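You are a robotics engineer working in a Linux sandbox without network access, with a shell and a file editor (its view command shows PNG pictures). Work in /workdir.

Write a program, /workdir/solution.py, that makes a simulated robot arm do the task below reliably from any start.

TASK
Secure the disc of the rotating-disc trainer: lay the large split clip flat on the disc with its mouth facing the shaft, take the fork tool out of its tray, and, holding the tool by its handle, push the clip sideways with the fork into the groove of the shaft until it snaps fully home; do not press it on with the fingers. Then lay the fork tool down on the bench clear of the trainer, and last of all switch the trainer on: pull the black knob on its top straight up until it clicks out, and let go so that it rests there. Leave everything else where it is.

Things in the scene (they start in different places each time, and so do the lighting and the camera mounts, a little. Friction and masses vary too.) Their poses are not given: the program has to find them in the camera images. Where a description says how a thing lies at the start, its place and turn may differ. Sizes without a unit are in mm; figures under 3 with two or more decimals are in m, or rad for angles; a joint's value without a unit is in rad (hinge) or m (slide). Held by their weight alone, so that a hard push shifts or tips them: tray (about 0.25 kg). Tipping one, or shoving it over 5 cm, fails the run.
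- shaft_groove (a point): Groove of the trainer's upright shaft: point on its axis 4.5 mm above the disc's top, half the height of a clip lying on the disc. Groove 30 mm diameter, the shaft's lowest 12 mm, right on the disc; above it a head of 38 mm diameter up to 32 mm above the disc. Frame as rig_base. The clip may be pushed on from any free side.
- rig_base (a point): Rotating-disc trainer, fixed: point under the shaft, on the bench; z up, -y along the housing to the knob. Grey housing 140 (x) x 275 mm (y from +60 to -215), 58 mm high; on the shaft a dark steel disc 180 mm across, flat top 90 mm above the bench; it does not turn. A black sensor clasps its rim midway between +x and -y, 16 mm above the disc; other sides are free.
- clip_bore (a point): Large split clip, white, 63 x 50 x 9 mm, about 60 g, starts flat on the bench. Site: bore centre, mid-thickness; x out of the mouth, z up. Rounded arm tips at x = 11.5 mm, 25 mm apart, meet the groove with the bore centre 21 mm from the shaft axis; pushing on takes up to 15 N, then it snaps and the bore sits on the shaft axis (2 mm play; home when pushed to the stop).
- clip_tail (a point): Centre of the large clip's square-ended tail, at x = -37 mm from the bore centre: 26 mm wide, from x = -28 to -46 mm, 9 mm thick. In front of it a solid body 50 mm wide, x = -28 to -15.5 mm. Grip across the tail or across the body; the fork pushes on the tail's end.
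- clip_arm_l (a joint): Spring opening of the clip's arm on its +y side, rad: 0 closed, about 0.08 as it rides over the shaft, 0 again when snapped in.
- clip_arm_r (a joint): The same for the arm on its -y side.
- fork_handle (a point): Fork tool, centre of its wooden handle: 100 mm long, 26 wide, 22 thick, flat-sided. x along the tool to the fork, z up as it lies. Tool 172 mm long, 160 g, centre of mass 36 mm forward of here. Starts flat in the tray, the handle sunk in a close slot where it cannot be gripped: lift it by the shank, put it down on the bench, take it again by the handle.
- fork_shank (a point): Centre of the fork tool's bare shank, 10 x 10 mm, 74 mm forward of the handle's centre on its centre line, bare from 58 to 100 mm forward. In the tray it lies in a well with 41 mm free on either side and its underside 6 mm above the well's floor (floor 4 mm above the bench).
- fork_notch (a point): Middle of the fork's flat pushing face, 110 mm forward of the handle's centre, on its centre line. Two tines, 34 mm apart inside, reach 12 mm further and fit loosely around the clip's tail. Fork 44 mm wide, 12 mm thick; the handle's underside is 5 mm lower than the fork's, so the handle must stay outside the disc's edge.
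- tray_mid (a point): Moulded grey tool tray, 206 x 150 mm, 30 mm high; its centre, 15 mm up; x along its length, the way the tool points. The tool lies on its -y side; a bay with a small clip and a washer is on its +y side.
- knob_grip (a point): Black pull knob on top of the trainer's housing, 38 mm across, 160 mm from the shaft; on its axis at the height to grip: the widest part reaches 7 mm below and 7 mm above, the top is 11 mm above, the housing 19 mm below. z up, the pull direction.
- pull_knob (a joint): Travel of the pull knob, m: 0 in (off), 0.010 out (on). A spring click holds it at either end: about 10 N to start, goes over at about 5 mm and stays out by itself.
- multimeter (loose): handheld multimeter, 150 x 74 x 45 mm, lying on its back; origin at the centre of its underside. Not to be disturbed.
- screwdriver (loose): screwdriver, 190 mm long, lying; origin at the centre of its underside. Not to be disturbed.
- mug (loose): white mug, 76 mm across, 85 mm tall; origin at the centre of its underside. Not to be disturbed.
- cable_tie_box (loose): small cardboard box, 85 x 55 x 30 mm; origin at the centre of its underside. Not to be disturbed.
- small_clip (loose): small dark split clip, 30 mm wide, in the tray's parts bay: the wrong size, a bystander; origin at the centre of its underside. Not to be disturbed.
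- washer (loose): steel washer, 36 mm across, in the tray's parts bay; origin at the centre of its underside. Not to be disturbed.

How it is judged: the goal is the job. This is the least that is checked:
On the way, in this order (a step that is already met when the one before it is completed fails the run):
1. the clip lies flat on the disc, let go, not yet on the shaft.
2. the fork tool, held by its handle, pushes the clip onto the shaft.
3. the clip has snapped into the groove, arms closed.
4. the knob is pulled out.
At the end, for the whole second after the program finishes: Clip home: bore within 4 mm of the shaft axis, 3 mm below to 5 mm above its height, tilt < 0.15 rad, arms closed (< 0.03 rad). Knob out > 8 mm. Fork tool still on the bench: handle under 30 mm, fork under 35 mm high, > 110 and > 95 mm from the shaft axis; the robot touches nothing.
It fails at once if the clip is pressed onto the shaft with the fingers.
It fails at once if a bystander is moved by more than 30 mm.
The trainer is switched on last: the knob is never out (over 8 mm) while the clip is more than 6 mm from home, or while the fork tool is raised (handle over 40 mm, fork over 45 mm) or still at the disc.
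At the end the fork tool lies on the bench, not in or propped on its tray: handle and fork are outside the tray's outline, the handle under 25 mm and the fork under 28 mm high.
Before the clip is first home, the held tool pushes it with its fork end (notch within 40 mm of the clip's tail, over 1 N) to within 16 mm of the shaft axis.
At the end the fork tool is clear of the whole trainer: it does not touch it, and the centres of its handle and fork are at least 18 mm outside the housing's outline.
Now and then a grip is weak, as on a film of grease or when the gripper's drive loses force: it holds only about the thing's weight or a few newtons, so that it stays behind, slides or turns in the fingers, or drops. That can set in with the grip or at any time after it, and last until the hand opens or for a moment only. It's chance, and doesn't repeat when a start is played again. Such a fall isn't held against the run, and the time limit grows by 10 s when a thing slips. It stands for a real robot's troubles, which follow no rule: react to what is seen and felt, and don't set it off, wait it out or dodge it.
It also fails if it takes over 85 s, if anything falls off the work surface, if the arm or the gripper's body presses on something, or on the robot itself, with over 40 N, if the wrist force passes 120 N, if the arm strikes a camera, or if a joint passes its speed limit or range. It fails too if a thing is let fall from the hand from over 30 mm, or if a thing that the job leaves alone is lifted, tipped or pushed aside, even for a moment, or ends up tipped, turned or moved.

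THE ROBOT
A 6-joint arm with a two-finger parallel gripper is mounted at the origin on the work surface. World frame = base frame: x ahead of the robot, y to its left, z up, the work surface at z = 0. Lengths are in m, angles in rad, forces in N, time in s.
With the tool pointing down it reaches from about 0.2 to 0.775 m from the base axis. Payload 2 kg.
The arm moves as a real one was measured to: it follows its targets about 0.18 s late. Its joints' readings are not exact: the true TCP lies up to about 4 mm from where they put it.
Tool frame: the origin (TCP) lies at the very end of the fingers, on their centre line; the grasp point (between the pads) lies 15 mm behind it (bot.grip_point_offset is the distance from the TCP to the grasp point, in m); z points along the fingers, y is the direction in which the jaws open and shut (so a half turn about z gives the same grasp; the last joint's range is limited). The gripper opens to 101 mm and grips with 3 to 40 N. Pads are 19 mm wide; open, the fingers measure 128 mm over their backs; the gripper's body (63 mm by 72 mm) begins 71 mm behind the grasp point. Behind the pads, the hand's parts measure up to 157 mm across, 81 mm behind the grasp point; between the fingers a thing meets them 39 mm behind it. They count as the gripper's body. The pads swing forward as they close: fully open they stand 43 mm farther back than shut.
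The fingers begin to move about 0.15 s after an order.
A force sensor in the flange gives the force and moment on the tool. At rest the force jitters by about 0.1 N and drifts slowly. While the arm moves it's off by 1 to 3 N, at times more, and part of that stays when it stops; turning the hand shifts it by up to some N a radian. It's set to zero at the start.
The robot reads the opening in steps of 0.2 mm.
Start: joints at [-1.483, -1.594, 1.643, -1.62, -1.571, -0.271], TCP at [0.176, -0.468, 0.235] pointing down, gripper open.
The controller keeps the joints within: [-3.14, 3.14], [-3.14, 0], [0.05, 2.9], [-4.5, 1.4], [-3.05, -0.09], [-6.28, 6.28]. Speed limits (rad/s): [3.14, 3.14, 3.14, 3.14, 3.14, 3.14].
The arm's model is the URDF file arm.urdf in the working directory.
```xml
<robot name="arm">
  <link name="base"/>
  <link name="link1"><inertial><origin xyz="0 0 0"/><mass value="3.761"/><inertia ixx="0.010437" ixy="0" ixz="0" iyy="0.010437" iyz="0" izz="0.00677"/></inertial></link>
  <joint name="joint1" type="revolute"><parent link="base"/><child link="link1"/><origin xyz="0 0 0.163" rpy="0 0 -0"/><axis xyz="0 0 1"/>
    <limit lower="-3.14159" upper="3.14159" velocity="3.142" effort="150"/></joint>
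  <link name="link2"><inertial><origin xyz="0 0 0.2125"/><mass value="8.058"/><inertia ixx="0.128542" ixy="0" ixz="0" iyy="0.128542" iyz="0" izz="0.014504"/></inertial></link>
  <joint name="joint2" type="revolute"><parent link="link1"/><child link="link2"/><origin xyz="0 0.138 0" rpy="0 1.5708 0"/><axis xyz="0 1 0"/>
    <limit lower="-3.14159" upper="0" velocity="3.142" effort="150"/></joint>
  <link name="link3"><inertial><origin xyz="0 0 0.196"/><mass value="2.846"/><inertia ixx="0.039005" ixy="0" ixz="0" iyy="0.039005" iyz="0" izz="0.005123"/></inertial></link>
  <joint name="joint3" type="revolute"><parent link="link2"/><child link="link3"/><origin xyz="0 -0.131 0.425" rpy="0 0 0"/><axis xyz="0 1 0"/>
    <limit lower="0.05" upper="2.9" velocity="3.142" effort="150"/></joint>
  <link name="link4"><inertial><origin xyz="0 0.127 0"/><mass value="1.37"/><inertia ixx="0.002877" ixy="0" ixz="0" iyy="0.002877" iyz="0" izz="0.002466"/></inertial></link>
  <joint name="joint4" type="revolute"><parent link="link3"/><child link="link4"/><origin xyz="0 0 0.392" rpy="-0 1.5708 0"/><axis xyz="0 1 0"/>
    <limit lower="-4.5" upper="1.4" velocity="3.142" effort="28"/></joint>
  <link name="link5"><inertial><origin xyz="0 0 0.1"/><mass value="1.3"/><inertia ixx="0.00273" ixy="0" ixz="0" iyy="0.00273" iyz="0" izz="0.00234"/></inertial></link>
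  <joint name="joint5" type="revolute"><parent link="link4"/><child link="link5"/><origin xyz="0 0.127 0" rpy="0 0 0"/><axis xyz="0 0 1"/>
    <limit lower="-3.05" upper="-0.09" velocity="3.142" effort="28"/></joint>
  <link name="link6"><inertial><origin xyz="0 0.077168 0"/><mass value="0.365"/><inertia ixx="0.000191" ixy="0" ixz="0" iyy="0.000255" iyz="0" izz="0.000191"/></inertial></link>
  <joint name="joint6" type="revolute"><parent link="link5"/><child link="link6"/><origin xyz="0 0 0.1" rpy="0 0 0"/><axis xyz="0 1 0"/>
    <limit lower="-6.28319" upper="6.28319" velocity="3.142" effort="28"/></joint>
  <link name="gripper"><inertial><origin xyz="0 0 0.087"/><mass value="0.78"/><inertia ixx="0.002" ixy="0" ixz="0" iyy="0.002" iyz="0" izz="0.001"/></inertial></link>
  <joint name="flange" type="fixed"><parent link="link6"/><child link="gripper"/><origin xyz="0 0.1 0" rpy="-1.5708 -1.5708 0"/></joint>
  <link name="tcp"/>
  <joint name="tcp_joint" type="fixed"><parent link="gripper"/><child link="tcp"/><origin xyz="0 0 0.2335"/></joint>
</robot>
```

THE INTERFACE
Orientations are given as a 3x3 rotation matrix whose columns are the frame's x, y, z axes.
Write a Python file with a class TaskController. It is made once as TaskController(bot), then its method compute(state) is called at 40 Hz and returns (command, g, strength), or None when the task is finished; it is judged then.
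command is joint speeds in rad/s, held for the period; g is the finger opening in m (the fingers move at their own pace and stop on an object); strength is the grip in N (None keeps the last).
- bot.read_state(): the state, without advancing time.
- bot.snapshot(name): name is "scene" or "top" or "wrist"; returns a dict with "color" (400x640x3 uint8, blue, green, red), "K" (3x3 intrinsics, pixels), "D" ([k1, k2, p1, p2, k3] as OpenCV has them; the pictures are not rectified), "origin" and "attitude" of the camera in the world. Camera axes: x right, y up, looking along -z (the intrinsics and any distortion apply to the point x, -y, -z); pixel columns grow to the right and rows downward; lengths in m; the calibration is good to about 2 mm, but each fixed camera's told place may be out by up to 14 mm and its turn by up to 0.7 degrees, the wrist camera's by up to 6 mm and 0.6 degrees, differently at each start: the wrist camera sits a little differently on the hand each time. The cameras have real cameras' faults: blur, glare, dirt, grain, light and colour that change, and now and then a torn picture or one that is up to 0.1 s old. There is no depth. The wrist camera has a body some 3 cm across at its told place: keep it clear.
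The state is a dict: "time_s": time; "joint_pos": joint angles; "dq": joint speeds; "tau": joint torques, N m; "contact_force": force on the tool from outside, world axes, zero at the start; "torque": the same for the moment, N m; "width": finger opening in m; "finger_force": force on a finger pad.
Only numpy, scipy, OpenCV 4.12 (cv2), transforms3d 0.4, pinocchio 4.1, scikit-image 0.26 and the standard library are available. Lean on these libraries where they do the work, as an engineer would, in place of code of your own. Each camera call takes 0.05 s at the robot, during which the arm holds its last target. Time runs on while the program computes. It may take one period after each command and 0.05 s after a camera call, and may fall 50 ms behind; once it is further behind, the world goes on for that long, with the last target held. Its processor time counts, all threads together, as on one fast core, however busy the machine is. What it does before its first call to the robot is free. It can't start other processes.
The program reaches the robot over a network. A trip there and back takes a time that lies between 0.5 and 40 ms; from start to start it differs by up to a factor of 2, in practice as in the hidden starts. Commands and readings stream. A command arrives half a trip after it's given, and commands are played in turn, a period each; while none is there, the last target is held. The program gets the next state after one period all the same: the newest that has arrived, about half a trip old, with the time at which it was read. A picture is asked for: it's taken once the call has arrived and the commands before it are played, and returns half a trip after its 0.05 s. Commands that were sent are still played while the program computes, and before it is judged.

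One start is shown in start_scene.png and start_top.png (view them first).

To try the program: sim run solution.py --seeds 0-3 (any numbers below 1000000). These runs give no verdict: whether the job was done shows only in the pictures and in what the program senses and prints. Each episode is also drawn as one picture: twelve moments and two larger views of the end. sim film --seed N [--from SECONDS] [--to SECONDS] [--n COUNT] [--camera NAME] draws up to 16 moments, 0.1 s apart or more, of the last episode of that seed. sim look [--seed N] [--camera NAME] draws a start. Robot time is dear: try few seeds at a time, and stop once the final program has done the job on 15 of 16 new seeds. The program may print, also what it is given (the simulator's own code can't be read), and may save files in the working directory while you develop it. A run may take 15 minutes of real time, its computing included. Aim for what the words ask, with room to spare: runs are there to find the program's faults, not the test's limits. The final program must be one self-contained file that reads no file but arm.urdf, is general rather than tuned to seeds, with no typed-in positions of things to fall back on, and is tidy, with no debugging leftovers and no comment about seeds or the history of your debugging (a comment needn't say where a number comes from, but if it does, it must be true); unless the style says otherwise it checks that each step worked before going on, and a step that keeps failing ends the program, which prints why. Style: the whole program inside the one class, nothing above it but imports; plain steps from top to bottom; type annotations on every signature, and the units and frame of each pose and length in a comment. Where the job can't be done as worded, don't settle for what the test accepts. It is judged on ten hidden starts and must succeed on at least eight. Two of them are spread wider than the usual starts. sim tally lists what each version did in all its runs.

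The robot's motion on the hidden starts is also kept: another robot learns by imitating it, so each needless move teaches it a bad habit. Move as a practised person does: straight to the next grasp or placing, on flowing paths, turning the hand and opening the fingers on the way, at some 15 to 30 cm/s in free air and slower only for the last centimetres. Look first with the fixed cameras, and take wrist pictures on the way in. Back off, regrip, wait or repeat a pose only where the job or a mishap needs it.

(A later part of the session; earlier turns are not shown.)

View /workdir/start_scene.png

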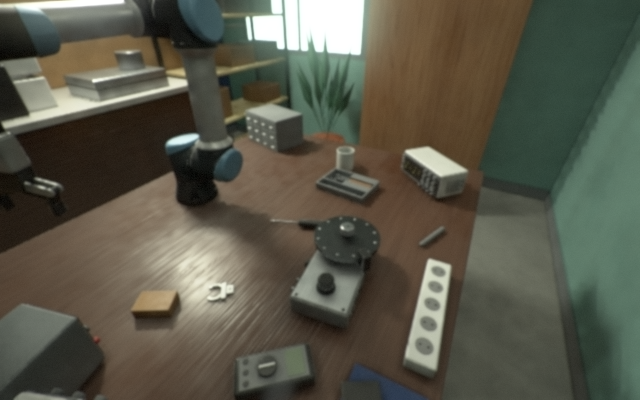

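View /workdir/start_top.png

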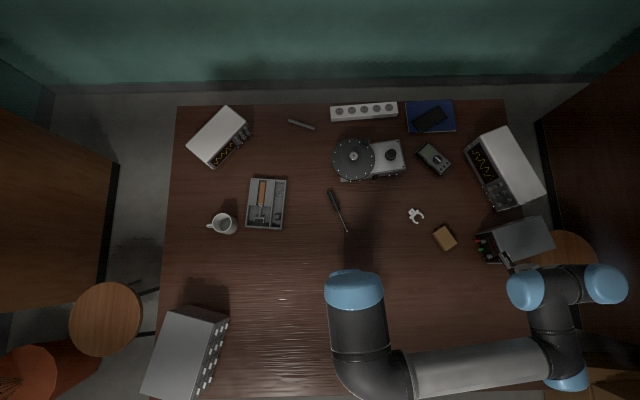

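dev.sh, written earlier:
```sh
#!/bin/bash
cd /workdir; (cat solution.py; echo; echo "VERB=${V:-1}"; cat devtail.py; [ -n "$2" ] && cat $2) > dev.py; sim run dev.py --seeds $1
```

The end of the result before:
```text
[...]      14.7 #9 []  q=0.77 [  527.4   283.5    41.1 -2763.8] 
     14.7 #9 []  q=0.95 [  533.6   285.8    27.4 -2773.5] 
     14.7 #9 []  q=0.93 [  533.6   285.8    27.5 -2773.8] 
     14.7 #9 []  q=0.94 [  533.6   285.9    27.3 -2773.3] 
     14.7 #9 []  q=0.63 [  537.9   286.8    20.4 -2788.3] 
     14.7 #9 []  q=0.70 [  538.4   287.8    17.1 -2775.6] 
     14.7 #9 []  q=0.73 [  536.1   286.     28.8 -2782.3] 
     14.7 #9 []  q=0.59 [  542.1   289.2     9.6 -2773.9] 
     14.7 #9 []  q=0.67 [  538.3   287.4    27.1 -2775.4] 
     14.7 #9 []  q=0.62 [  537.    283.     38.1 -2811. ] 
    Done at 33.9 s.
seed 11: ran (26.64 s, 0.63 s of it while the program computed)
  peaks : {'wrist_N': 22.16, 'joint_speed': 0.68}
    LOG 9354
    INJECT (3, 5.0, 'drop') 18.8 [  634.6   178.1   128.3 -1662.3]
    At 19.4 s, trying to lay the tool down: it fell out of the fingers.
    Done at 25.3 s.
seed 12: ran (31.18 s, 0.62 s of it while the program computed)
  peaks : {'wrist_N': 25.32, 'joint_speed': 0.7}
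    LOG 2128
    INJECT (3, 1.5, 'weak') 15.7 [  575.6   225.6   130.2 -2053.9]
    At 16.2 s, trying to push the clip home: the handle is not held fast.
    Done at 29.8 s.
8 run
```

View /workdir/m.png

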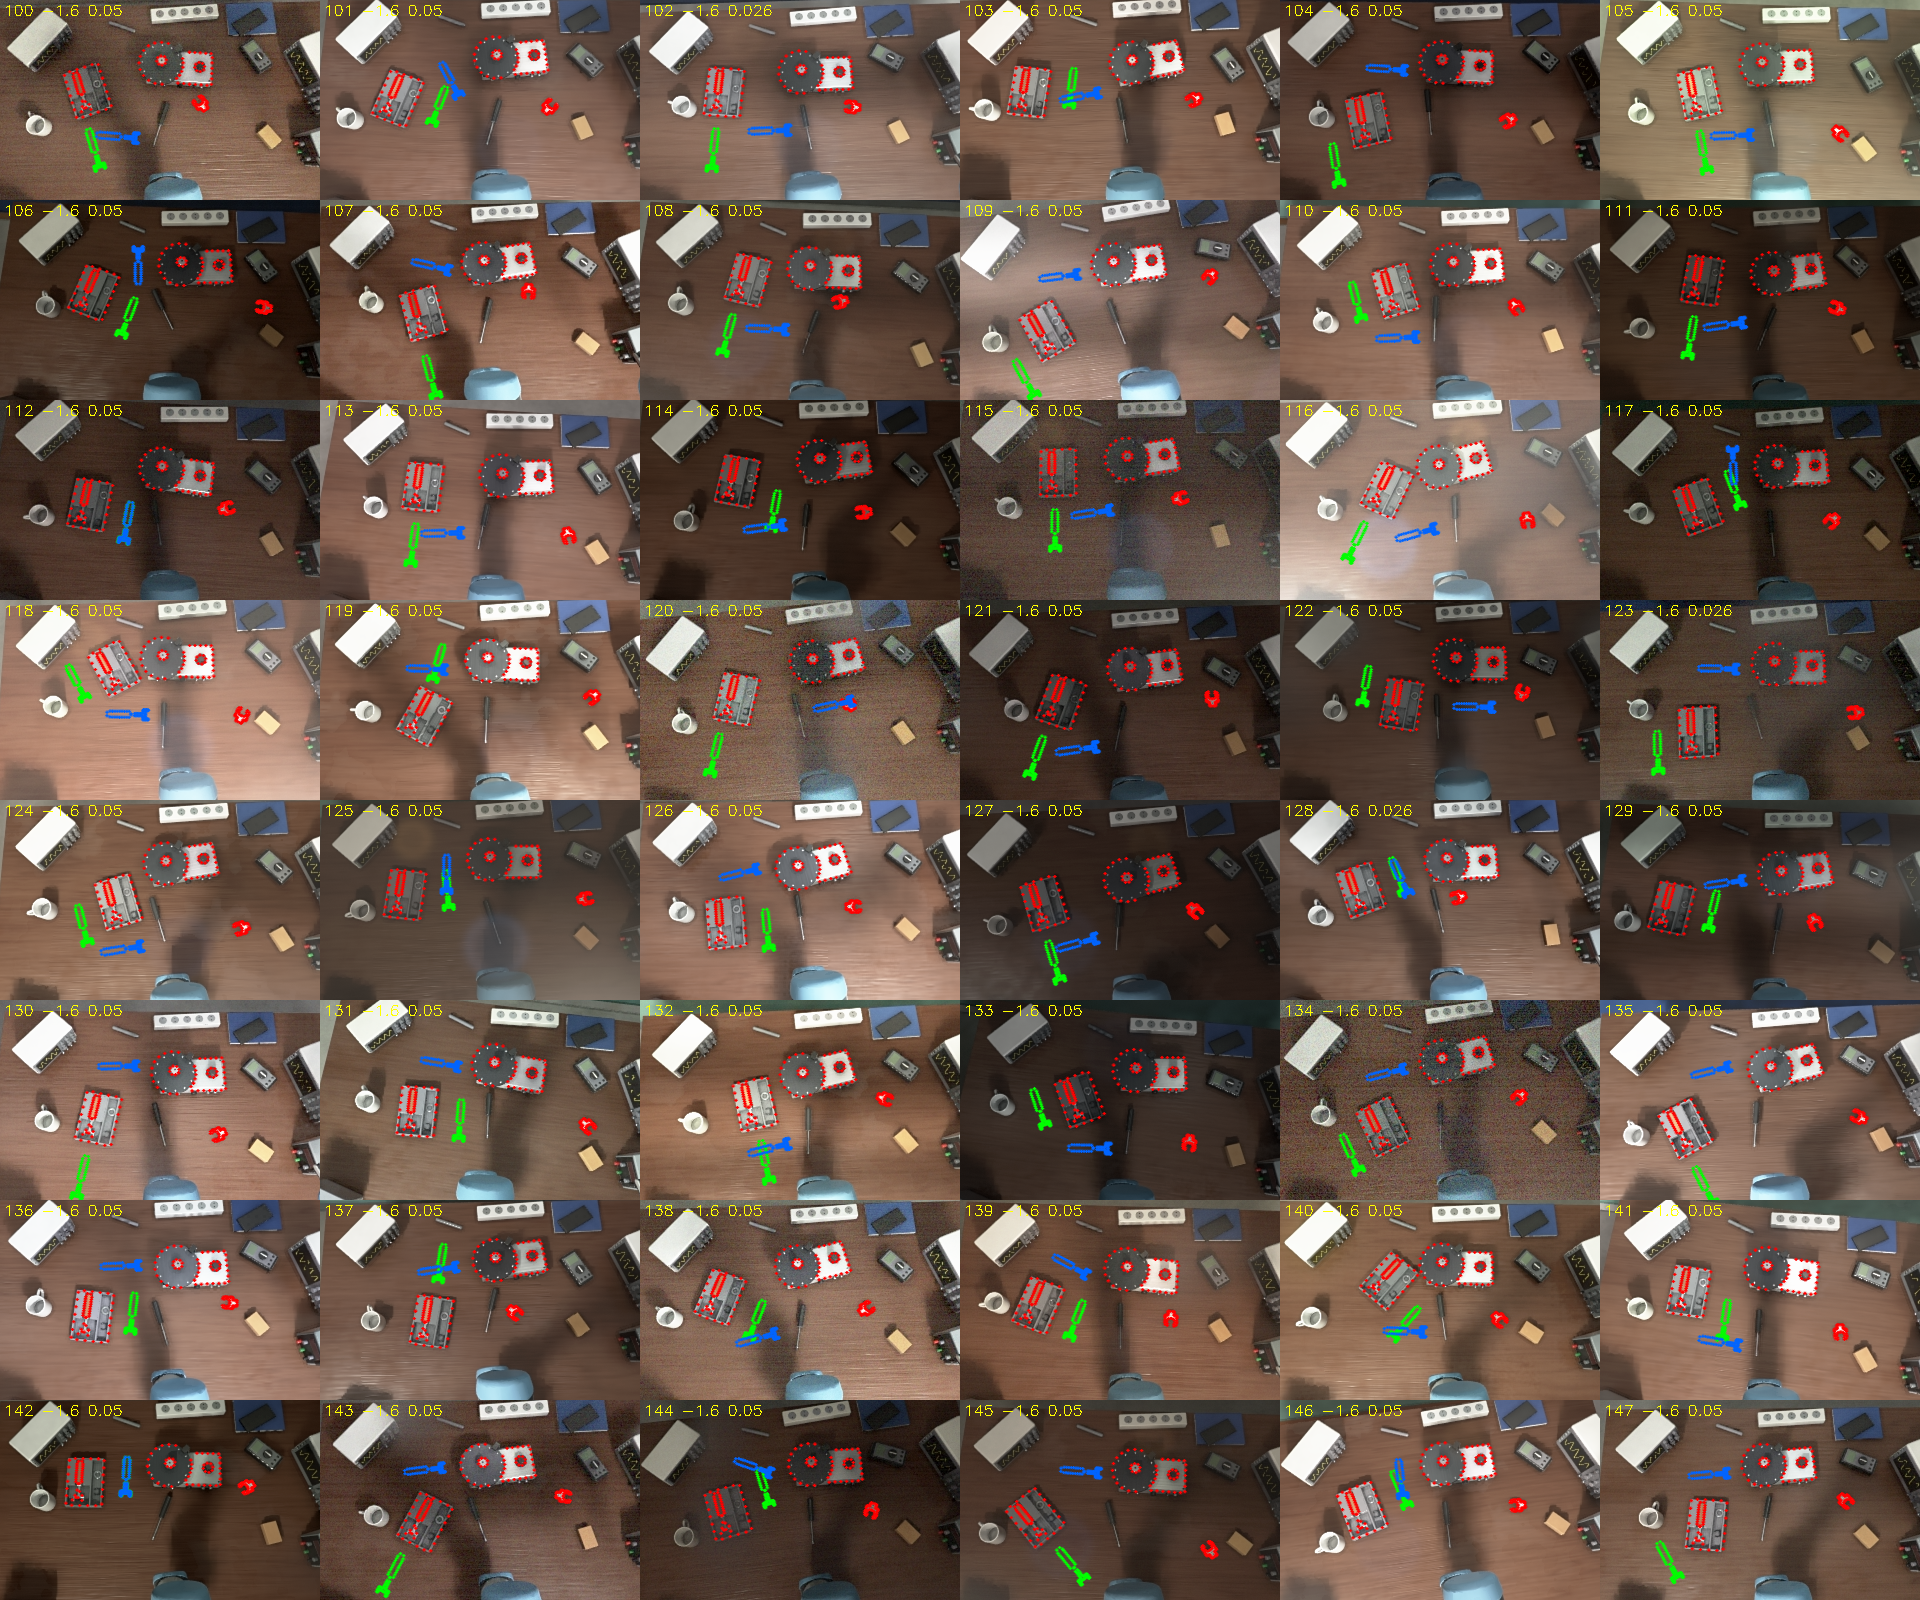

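```bash
cd /workdir && cat -n solution.py | sed -n 1,330p
```

```bash
cd /workdir && cat -n solution.py | sed -n 331,660p
```

```bash
cd /workdir && cat -n solution.py | sed -n 661,1100p; cat dev.sh ends.py ed.py; sim tally | tail -30
```

```text
     1	from collections.abc import Callable, Generator
     2	from typing import Any
     3	
     4	import cv2
     5	import numpy as np
     6	import pinocchio as pin
     7	from scipy.optimize import least_squares
     8	
     9	
    10	class TaskController:
    11	    """Lays the clip on the disc, pushes it home with the fork tool, lays the tool down, pulls the knob.
    12	
    13	    Lengths are in m, angles in rad, forces in N and times in s, unless a comment says otherwise.
    14	    A pose is (x, y, z, yaw) in the world frame, unless a comment says otherwise. The hand always points
    15	    down: its pose is the TCP's, and its yaw is that of the tool frame's x axis, the wrist camera's side.
    16	    A thing's pose is that of the point on its underside below the clip's bore, the centre of the fork
    17	    tool's handle or the trainer's shaft. Whatever takes time is a generator of one command per period.
    18	    """
    19	
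    20	    class Mishap(Exception):
    21	        """A step went wrong and may be tried again."""
    22	
    23	    Steps = Generator[tuple[np.ndarray, float, float], None, Any]
    24	
    25	    PERIOD = 0.025  # s
    26	    LAG = 0.22  # s from giving a target to reading that the arm is there
    27	    TRIES = 6
    28	
    29	    DISC_TOP, HOUSING_TOP, TRAY_TOP, TRAY_FLOOR = 0.090, 0.058, 0.030, 0.004  # m above the bench
    30	    PROPPED = 0.015  # m above the bench: first guess for a tool that lies on something
    31	    CLEAR = 0.140  # m above the bench: the TCP clears the trainer and the loose things
    32	    HOUSING = (-0.070, 0.070, -0.215, 0.060)  # m: x from, x to, y from, y to in the trainer's frame
    33	    TRAY = (-0.061, 0.145, -0.046, 0.104)  # m: the same in the frame of the tool in its slot
    34	    PARTS_BAY = (-0.055, 0.140, 0.055, 0.100)  # m: the same; a tool that fell here would hit the loose parts
    35	    KNOB = (0.0, -0.160, 0.066)  # m in the trainer's frame: where the pads' ends go
    36	    KNOB_WIDTH, KNOB_TRAVEL = 0.038, 0.010  # m
    37	    BODY_GRIP, TAIL_GRIP = (-0.022, 0.050), (-0.042, 0.026)  # m: x in the clip's frame, width there
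    38	    SHANK_GRIP, HANDLE_GRIP = (0.071, 0.010), (0.025, 0.026)  # m: x in the tool's frame, width there
    39	    TAIL_END = -0.046  # m: x in the clip's frame
    40	    NOTCH, FORK_UNDERSIDE = 0.110, 0.005  # m: x and z in the tool's frame
    41	    CLIP_START = 0.035  # m from the bore to the shaft axis as the clip is laid down
    42	
    43	    GREY, BLUE, RED, WARM = range(4)  # picture channels, mixed from blue, green and red as follows
    44	    CHANNELS = np.array([[1 / 3, 1 / 3, 1 / 3], [1, 0, 0], [0, 0, 1], [-1, 0, 1]], np.float32)
    45	    MAP_CELL, MAP_SIZE = 0.005, (200, 360)  # m; cells along the world's x and y
    46	
    47	    def __init__(self, bot: Any) -> None:
    48	        cv2.setNumThreads(1)
    49	        self.bot = bot
    50	        self.model = pin.buildModelFromUrdf("arm.urdf")
    51	        self.data = self.model.createData()
    52	        self.tcp = self.model.getFrameId("tcp")
    53	        self.make_edge_models()
    54	
    55	        self.state: dict = {}
    56	        self.joints = np.zeros(6)  # rad: the joint targets sent so far
    57	        self.goal = np.zeros(4)  # hand pose once all strokes have ended
    58	        self.strokes: list[tuple[float, float, np.ndarray]] = []  # s gone, s in all, change of the hand pose
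    59	        self.opening, self.strength = 0.101, 20.0  # m, N: the orders to the fingers
    60	        self.holding = False
    61	        self.held = np.zeros(4)  # pose of the held thing, in the frame of the hand's pose
    62	        self.taken_at = np.zeros(4)  # hand pose at the last grip
    63	        self.lost_at: np.ndarray | None = None  # hand pose at which a thing went missing
    64	        self.force_zero = np.zeros(3)  # N, world axes: what the sensor reads with the hand in free air
    65	        self.pressed = False  # whether the force on the hand is over its limit
    66	
    67	        self.told_mount = np.eye(4)  # wrist camera as told, in the frame of the hand's pose
    68	        self.mount_error = np.eye(4)  # wrist camera as it really sits, in the told camera's frame
    69	        self.clutter = np.zeros(self.MAP_SIZE[::-1], np.float32)  # 0: bare bench, 1: taken; rows along y
    70	        self.map_corner = np.array([-0.1, -0.9])  # m, world: centre of the map's first cell
    71	        self.clip, self.tool, self.rig = np.zeros(4), np.zeros(4), np.zeros(4)  # poses
    72	        self.tray = np.zeros(4)  # pose of the tool in its slot
    73	        self.tray_seen = False  # whether that pose comes from the wrist camera yet
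    74	        self.regrip_spot, self.rest_spot = np.zeros(4), np.zeros(4)  # poses for the tool on bare bench
    75	        self.heading = -np.pi / 2  # rad in the trainer's frame: the way the clip is pushed
    76	        self.clip_hold = self.BODY_GRIP
    77	        self.clip_ready = False  # whether the clip is known to lie in line with the shaft
    78	        self.steps = self.job()
    79	
    80	    def compute(self, state: dict) -> tuple[np.ndarray, float, float] | None:
    81	        self.state = state
    82	        try:
    83	            return next(self.steps, None)
    84	        except RuntimeError as reason:
    85	            print(f"Stopped at {self.state['time_s']:.1f} s: {reason}.")
    86	            return None
    87	
    88	    # ------------------------------------------------------------------ the job
    89	
    90	    def job(self) -> Steps:
    91	        self.joints = np.array(self.state["joint_pos"])
    92	        self.goal = self.hand()
    93	        self.calibrate_wrist_camera()
    94	        self.survey()
    95	        yield from self.attempt("lay the clip on the disc", self.lay_clip)
    96	        yield from self.attempt("take the tool out of its tray", self.bring_tool_to_bench)
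    97	        yield from self.attempt("push the clip home", self.push_clip)
    98	        yield from self.attempt("lay the tool down", self.bring_tool_to_bench)
    99	        yield from self.attempt("pull the knob", self.pull_knob)
   100	        print(f"Done at {self.state['time_s']:.1f} s.")
   101	
   102	    def attempt(self, name: str, step: Callable[[], Steps]) -> Steps:
   103	        """Runs a step until it ends without a mishap. Each step starts from wherever things are."""
   104	        for _ in range(self.TRIES):
   105	            try:
   106	                return (yield from step())
   107	            except self.Mishap as mishap:
   108	                print(f"At {self.state['time_s']:.1f} s, trying to {name}: {mishap}.")
   109	        raise RuntimeError(f"could not {name} in {self.TRIES} tries")
   110	
   111	    def survey(self) -> None:
   112	        """Finds the things with the fixed cameras, and bare places on the bench for the tool."""
   113	        top = self.fixed_view("top")
   114	        self.clip = self.find_on_bench("clip", top, self.clip_edges[::2], 0.0)
   115	        self.rig = self.find_on_bench("trainer", top, self.rig_outline, 0.0)
   116	        self.tray = self.find_on_bench("tray", top, self.tray_edges, self.TRAY_FLOOR)
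   117	        self.tool = self.tray.copy()
   118	        self.map_clutter(top)
   119	        self.clip_hold = self.choose_clip_grip()
   120	        # Push from the side opposite the knob or, if that is a long reach, from nearer the robot.
   121	        for self.heading in np.radians([-90, -60, -30, 0]):
   122	            pushing = self.ahead(self.clip_home(), self.TAIL_END - self.NOTCH)
   123	            if np.linalg.norm(self.ahead(pushing, -0.03)[:2]) < 0.72:
   124	                break
   125	        self.regrip_spot = self.free_spot(self.tray, pushing, 0.8, 0.02)
   126	        self.rest_spot = self.free_spot(pushing, self.knob(), np.pi / 2, 0.0004)
   127	
   128	    def lay_clip(self) -> Steps:
   129	        """Lays the clip on the disc, its mouth a little short of the shaft."""
   130	        yield from self.free_hand()
   131	        if self.lost_at is not None:
   132	            self.clip = yield from self.search_around(
   133	                "clip", self.clip_edges, (0.0, self.HOUSING_TOP, self.DISC_TOP), self.clip_height)
   134	            self.clip_hold = self.choose_clip_grip()
   135	        along, width = self.clip_hold
   136	        self.opening = width + 0.012
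   137	        self.clip = yield from self.approach("clip", self.clip_edges, self.clip, along)
   138	        self.clip_ready = self.clip_in_line()
   139	        if self.clip_ready:
   140	            return
   141	        yield from self.take(self.clip, along, width, 0.003, 20.0)
   142	        if np.linalg.norm(self.clip[:3] - self.clip_home()[:3]) < 0.032:  # its arms are under the shaft's head
   143	            yield from self.follow(self.stroke(self.ahead(self.goal, -0.02)))
   144	
   145	        for above in (0.05, 0.11):  # m over the disc
   146	            yield from self.hover(self.hand_for(self.ahead(self.clip_home(), -self.CLIP_START, above)), self.CLEAR)
   147	            view = self.wrist_view()
   148	            rig = self.sight(self.rig_edges, self.rig, 0.035, 0.1, view)
   149	            if rig is not None:
   150	                break
   151	        else:
   152	            raise RuntimeError("the wrist camera does not show the disc")
   153	        self.move_map(rig)
   154	        held = self.sight_held(self.clip_edges, 0.008, view)
   155	        if held is not None:
   156	            self.held[0] = held[0]
   157	        self.clip = self.ahead(self.clip_home(), -self.CLIP_START)
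   158	        yield from self.set_down(self.clip, width + 0.014)
   159	
   160	        view = self.wrist_view()
   161	        rig, quality = self.refine(view, self.rig_edges, self.rig)
   162	        self.rig = rig if quality > 0.36 else self.rig
   163	        clip = self.sight(self.clip_edges, self.clip, 0.015, 0.2, view)
   164	        if clip is None:
   165	            self.lost_at = self.hand()
   166	            raise self.Mishap("the clip is not to be seen on the disc")
   167	        self.clip = clip
   168	        self.clip_ready = self.clip_in_line()
   169	        if not self.clip_ready:
   170	            raise self.Mishap("the clip is not in line with the shaft")
   171	
   172	    def bring_tool_to_bench(self) -> Steps:
   173	        """Gets the tool to lie flat on the bench, clear of its tray and the trainer."""
   174	        if not (self.holding and self.state["width"] > 0.012):  # it is not held by its handle
   175	            yield from self.free_hand()
   176	            if self.lost_at is not None:
   177	                self.tool = yield from self.search_around("tool", self.tool_edges, (self.PROPPED,), self.tool_height)
   178	            if self.tool_lies_clear():
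   179	                return
   180	            self.tool[2] = self.tool_height(self.tool)
   181	            if self.tool[2] == self.TRAY_FLOOR:
   182	                return (yield from self.lift_tool_from_slot())
   183	            yield from (self.take_propped_tool() if self.tool[2] == self.PROPPED else self.take_handle())
   184	        yield from self.follow(0.1)
   185	        self.travel(self.hand_for(self.rest_spot) + [0, 0, 0.03, 0], self.CLEAR - 0.01)
   186	        yield from self.follow(self.time_left() - 0.25)
   187	        yield from self.lay_tool(self.rest_spot)
   188	
   189	    def lift_tool_from_slot(self) -> Steps:
   190	        """Lifts the tool by its shank and lays it on the bench, where its handle can be gripped."""
   191	        along, width = self.SHANK_GRIP
   192	        self.opening = 0.064
   193	        self.tool = yield from self.approach("tool", self.tool_edges, self.tool, along)
   194	        if not self.tray_seen:
   195	            self.tray, self.tray_seen = self.tool.copy(), True
   196	        if self.tool_height(self.tool) != self.TRAY_FLOOR:
   197	            raise self.Mishap("the tool has left its slot")
   198	        self.opening = 0.030
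   199	        yield from self.take(self.tool, along, width, 0.0055, 40.0)
   200	        yield from self.follow(self.stroke(self.goal + [0, 0, 0.042, 0]) + 0.05)
   201	        if self.tool_has_slipped():
   202	            self.held[0] = -along
   203	            yield from self.set_down(self.tool, 0.030)
   204	            raise self.Mishap("the shank turned in the fingers")
   205	        self.tare()
   206	        self.travel(self.hand_for(self.regrip_spot) + [0, 0, 0.04, 0], self.goal[2])
   207	        if (yield from self.follow(self.time_left() - 0.2, side=2.5)):
   208	            raise self.Mishap("the tool caught on something")
   209	        yield from self.lay_tool(self.regrip_spot)
   210	
   211	    def take_propped_tool(self) -> Steps:
   212	        """After a fall: grips the shank of a tool that lies aslant on the tray or against the trainer."""
   213	        along, width = self.SHANK_GRIP[0] + 0.005, self.SHANK_GRIP[1]
   214	        self.opening = 0.064
   215	        yield from self.hover(self.ahead(self.tool, along, 0.11), self.CLEAR)
   216	        yield from self.follow(self.time_left() + self.LAG)
   217	        self.tool = self.sight_propped_tool(along)
   218	        self.opening = 0.028
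   219	        feel = max(0.02, self.TRAY_TOP + 0.007 - self.tool[2])  # m
   220	        yield from self.take(self.tool, along, width, 0.0, 40.0, feel=feel)
   221	
   222	    def take_handle(self) -> Steps:
   223	        """Grips the handle of the tool on the bench. Fingers that are still astride the tool slide along it."""
   224	        along, width = self.HANDLE_GRIP
   225	        self.opening = width + 0.016
   226	        astride = np.all(np.abs(self.relative(self.tool, self.goal) - [0.04, 0, 0, 0]) < [0.045, 0.007, 0.012, 0.15])
   227	        if not astride:
   228	            self.tool = yield from self.approach("tool", self.tool_edges, self.tool, along)
   229	        yield from self.take(self.tool, along, width, 0.005, 40.0)
   230	
   231	    def push_clip(self) -> Steps:
   232	        """Takes the tool by its handle and pushes the clip along the line from its tail to the shaft."""
   233	        yield from self.bring_tool_to_bench()
   234	        if not self.clip_ready:
   235	            yield from self.lay_clip()
   236	        if self.clip_is_home():
   237	            return
   238	        yield from self.take_handle()
   239	
   240	        line = self.push_line()
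   241	        gap = -self.relative(line, self.clip)[0]  # m that the clip has to go
   242	        tool_home = self.ahead(line, self.TAIL_END - self.NOTCH, 0.0025 - self.FORK_UNDERSIDE)
   243	        tool_start = self.ahead(tool_home, -max(gap, 0.03) - 0.015)
   244	        yield from self.hover(self.hand_for(tool_start) + [0, 0, 0.035, 0], self.CLEAR - 0.01)
   245	        if self.tool_has_slipped() or self.grip_is_weak():
   246	            raise self.Mishap("the handle is not held fast")
   247	        self.clip_ready = False
   248	        self.tare()
   249	        if (yield from self.follow(self.stroke(self.hand_for(tool_start), 0.08), up=10.0)):
   250	            raise self.Mishap("the fork came down on something")
   251	        try:
   252	            yield from self.drive_fork(line, tool_home, gap)
   253	        finally:
   254	            self.stroke(self.ahead(self.goal, -0.02))
   255	
   256	    def drive_fork(self, line: np.ndarray, tool_home: np.ndarray, gap: float) -> Steps:
   257	        """Pushes the clip over a gap (m) to the shaft, until its stop is felt with the tool at its home pose."""
   258	        home, axis = self.hand_for(tool_home), self.frame(line)[:3, 0]
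   259	        self.stroke(self.ahead(home, -0.001), 0.035)
   260	        stopped, resisted = False, gap < 0.02
   261	        while self.strokes and not stopped:
   262	            stopped = yield from self.follow(self.PERIOD, side=28.0)
   263	            resisted = resisted or -self.felt() @ axis > 6.0
   264	            if not resisted and self.relative(home, self.hand())[0] > -0.015:  # the arms should be spreading by now
   265	                resisted = True
   266	                if self.tool_has_slipped(0.002):
   267	                    self.halt()
   268	                    raise self.Mishap("the handle slides in the fingers")
   269	        if not stopped:
   270	            yield from self.follow(0.1)
   271	            stopped = yield from self.creep(axis, 0.008, 0.015, 4.0)
   272	        self.tool_has_slipped()
   273	        short = -self.relative(self.hand_for(tool_home), self.hand())[0]  # m
   274	        self.clip = self.ahead(line, -np.clip(short, 0.0, gap))
   275	        if not stopped or abs(short) > 0.004:
   276	            raise self.Mishap("the fork did not feel the clip's stop where it should be")
   277	
   278	    def pull_knob(self) -> Steps:
   279	        """Pulls the knob up over its click, lets go, and looks whether it has stayed out."""
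   280	        self.holding, self.opening = False, 0.060
   281	        yield from self.hover(self.knob() + [0, 0, 0.06, 0], self.CLEAR)
   282	        rig = self.sight(self.panel_edges, self.rig, 0.006, 0.0)
   283	        self.rig = self.rig if rig is None else rig
   284	        yield from self.take(self.knob(), 0.0, self.KNOB_WIDTH, 0.0, 30.0)
   285	        self.stroke(self.goal + [0, 0, self.KNOB_TRAVEL + 0.0005, 0], 0.02)
   286	        pulls = []
   287	        for _ in range(round((self.time_left() + 0.1) / self.PERIOD)):
   288	            yield from self.tick()
   289	            pulls.append(-self.felt()[2])
   290	        clicked = max(pulls) > 5.0 and pulls[-1] < max(pulls) - 4.0
   291	        yield from self.let_go(0.060)
   292	        yield from self.follow(self.stroke(self.goal + [0, 0, 0.04, 0]) + self.LAG)
   293	        out = self.sight_knob_out()
   294	        if not (clicked if out is None else out):
   295	            raise self.Mishap("the knob stayed in")
   296	
   297	    # ------------------------------------------------------------------ where things are and belong
   298	
   299	    def clip_home(self) -> np.ndarray:
   300	        """Pose of the clip on the shaft."""
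   301	        return self.rig + [0, 0, self.DISC_TOP, self.heading]
   302	
   303	    def push_line(self) -> np.ndarray:
   304	        """Pose on the shaft that the clip reaches by a straight push from where its tail is now."""
   305	        way = self.rig - self.ahead(self.clip, self.TAIL_END)
   306	        return np.r_[self.clip_home()[:3], np.arctan2(way[1], way[0])]
   307	
   308	    def knob(self) -> np.ndarray:
   309	        """Pose at which the knob is gripped."""
   310	        return np.r_[(self.frame(self.rig) @ [*self.KNOB, 1])[:3], self.rig[3] - np.pi / 2]
   311	
   312	    def clip_in_line(self) -> bool:
   313	        line = self.push_line()
   314	        x, _, z, yaw = self.relative(line, self.clip)
   315	        return -0.046 < x < 0.004 and abs(z) < 0.005 and abs(yaw) < 0.12 and abs(self.relative(
   316	            self.clip_home(), line)[3]) < 0.5
   317	
   318	    def clip_is_home(self) -> bool:
   319	        return bool(np.linalg.norm(self.clip[:3] - self.clip_home()[:3]) < 0.004)
   320	
   321	    def outside(self, base: np.ndarray, box: tuple[float, ...], pose: np.ndarray) -> float:
   322	        """How far (m) a pose lies outside a box given in the frame of a base pose; 0 within."""
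   323	        x, y = self.relative(base, pose)[:2]
   324	        return float(np.hypot(max(box[0] - x, x - box[1], 0), max(box[2] - y, y - box[3], 0)))
   325	
   326	    def surface(self, pose: np.ndarray) -> float:
   327	        """Height (m) of the trainer, the tray or the bench below a pose."""
   328	        if np.linalg.norm(pose[:2] - self.rig[:2]) < 0.09:
   329	            return self.DISC_TOP
   330	        if self.outside(self.rig, self.HOUSING, pose) == 0:
```

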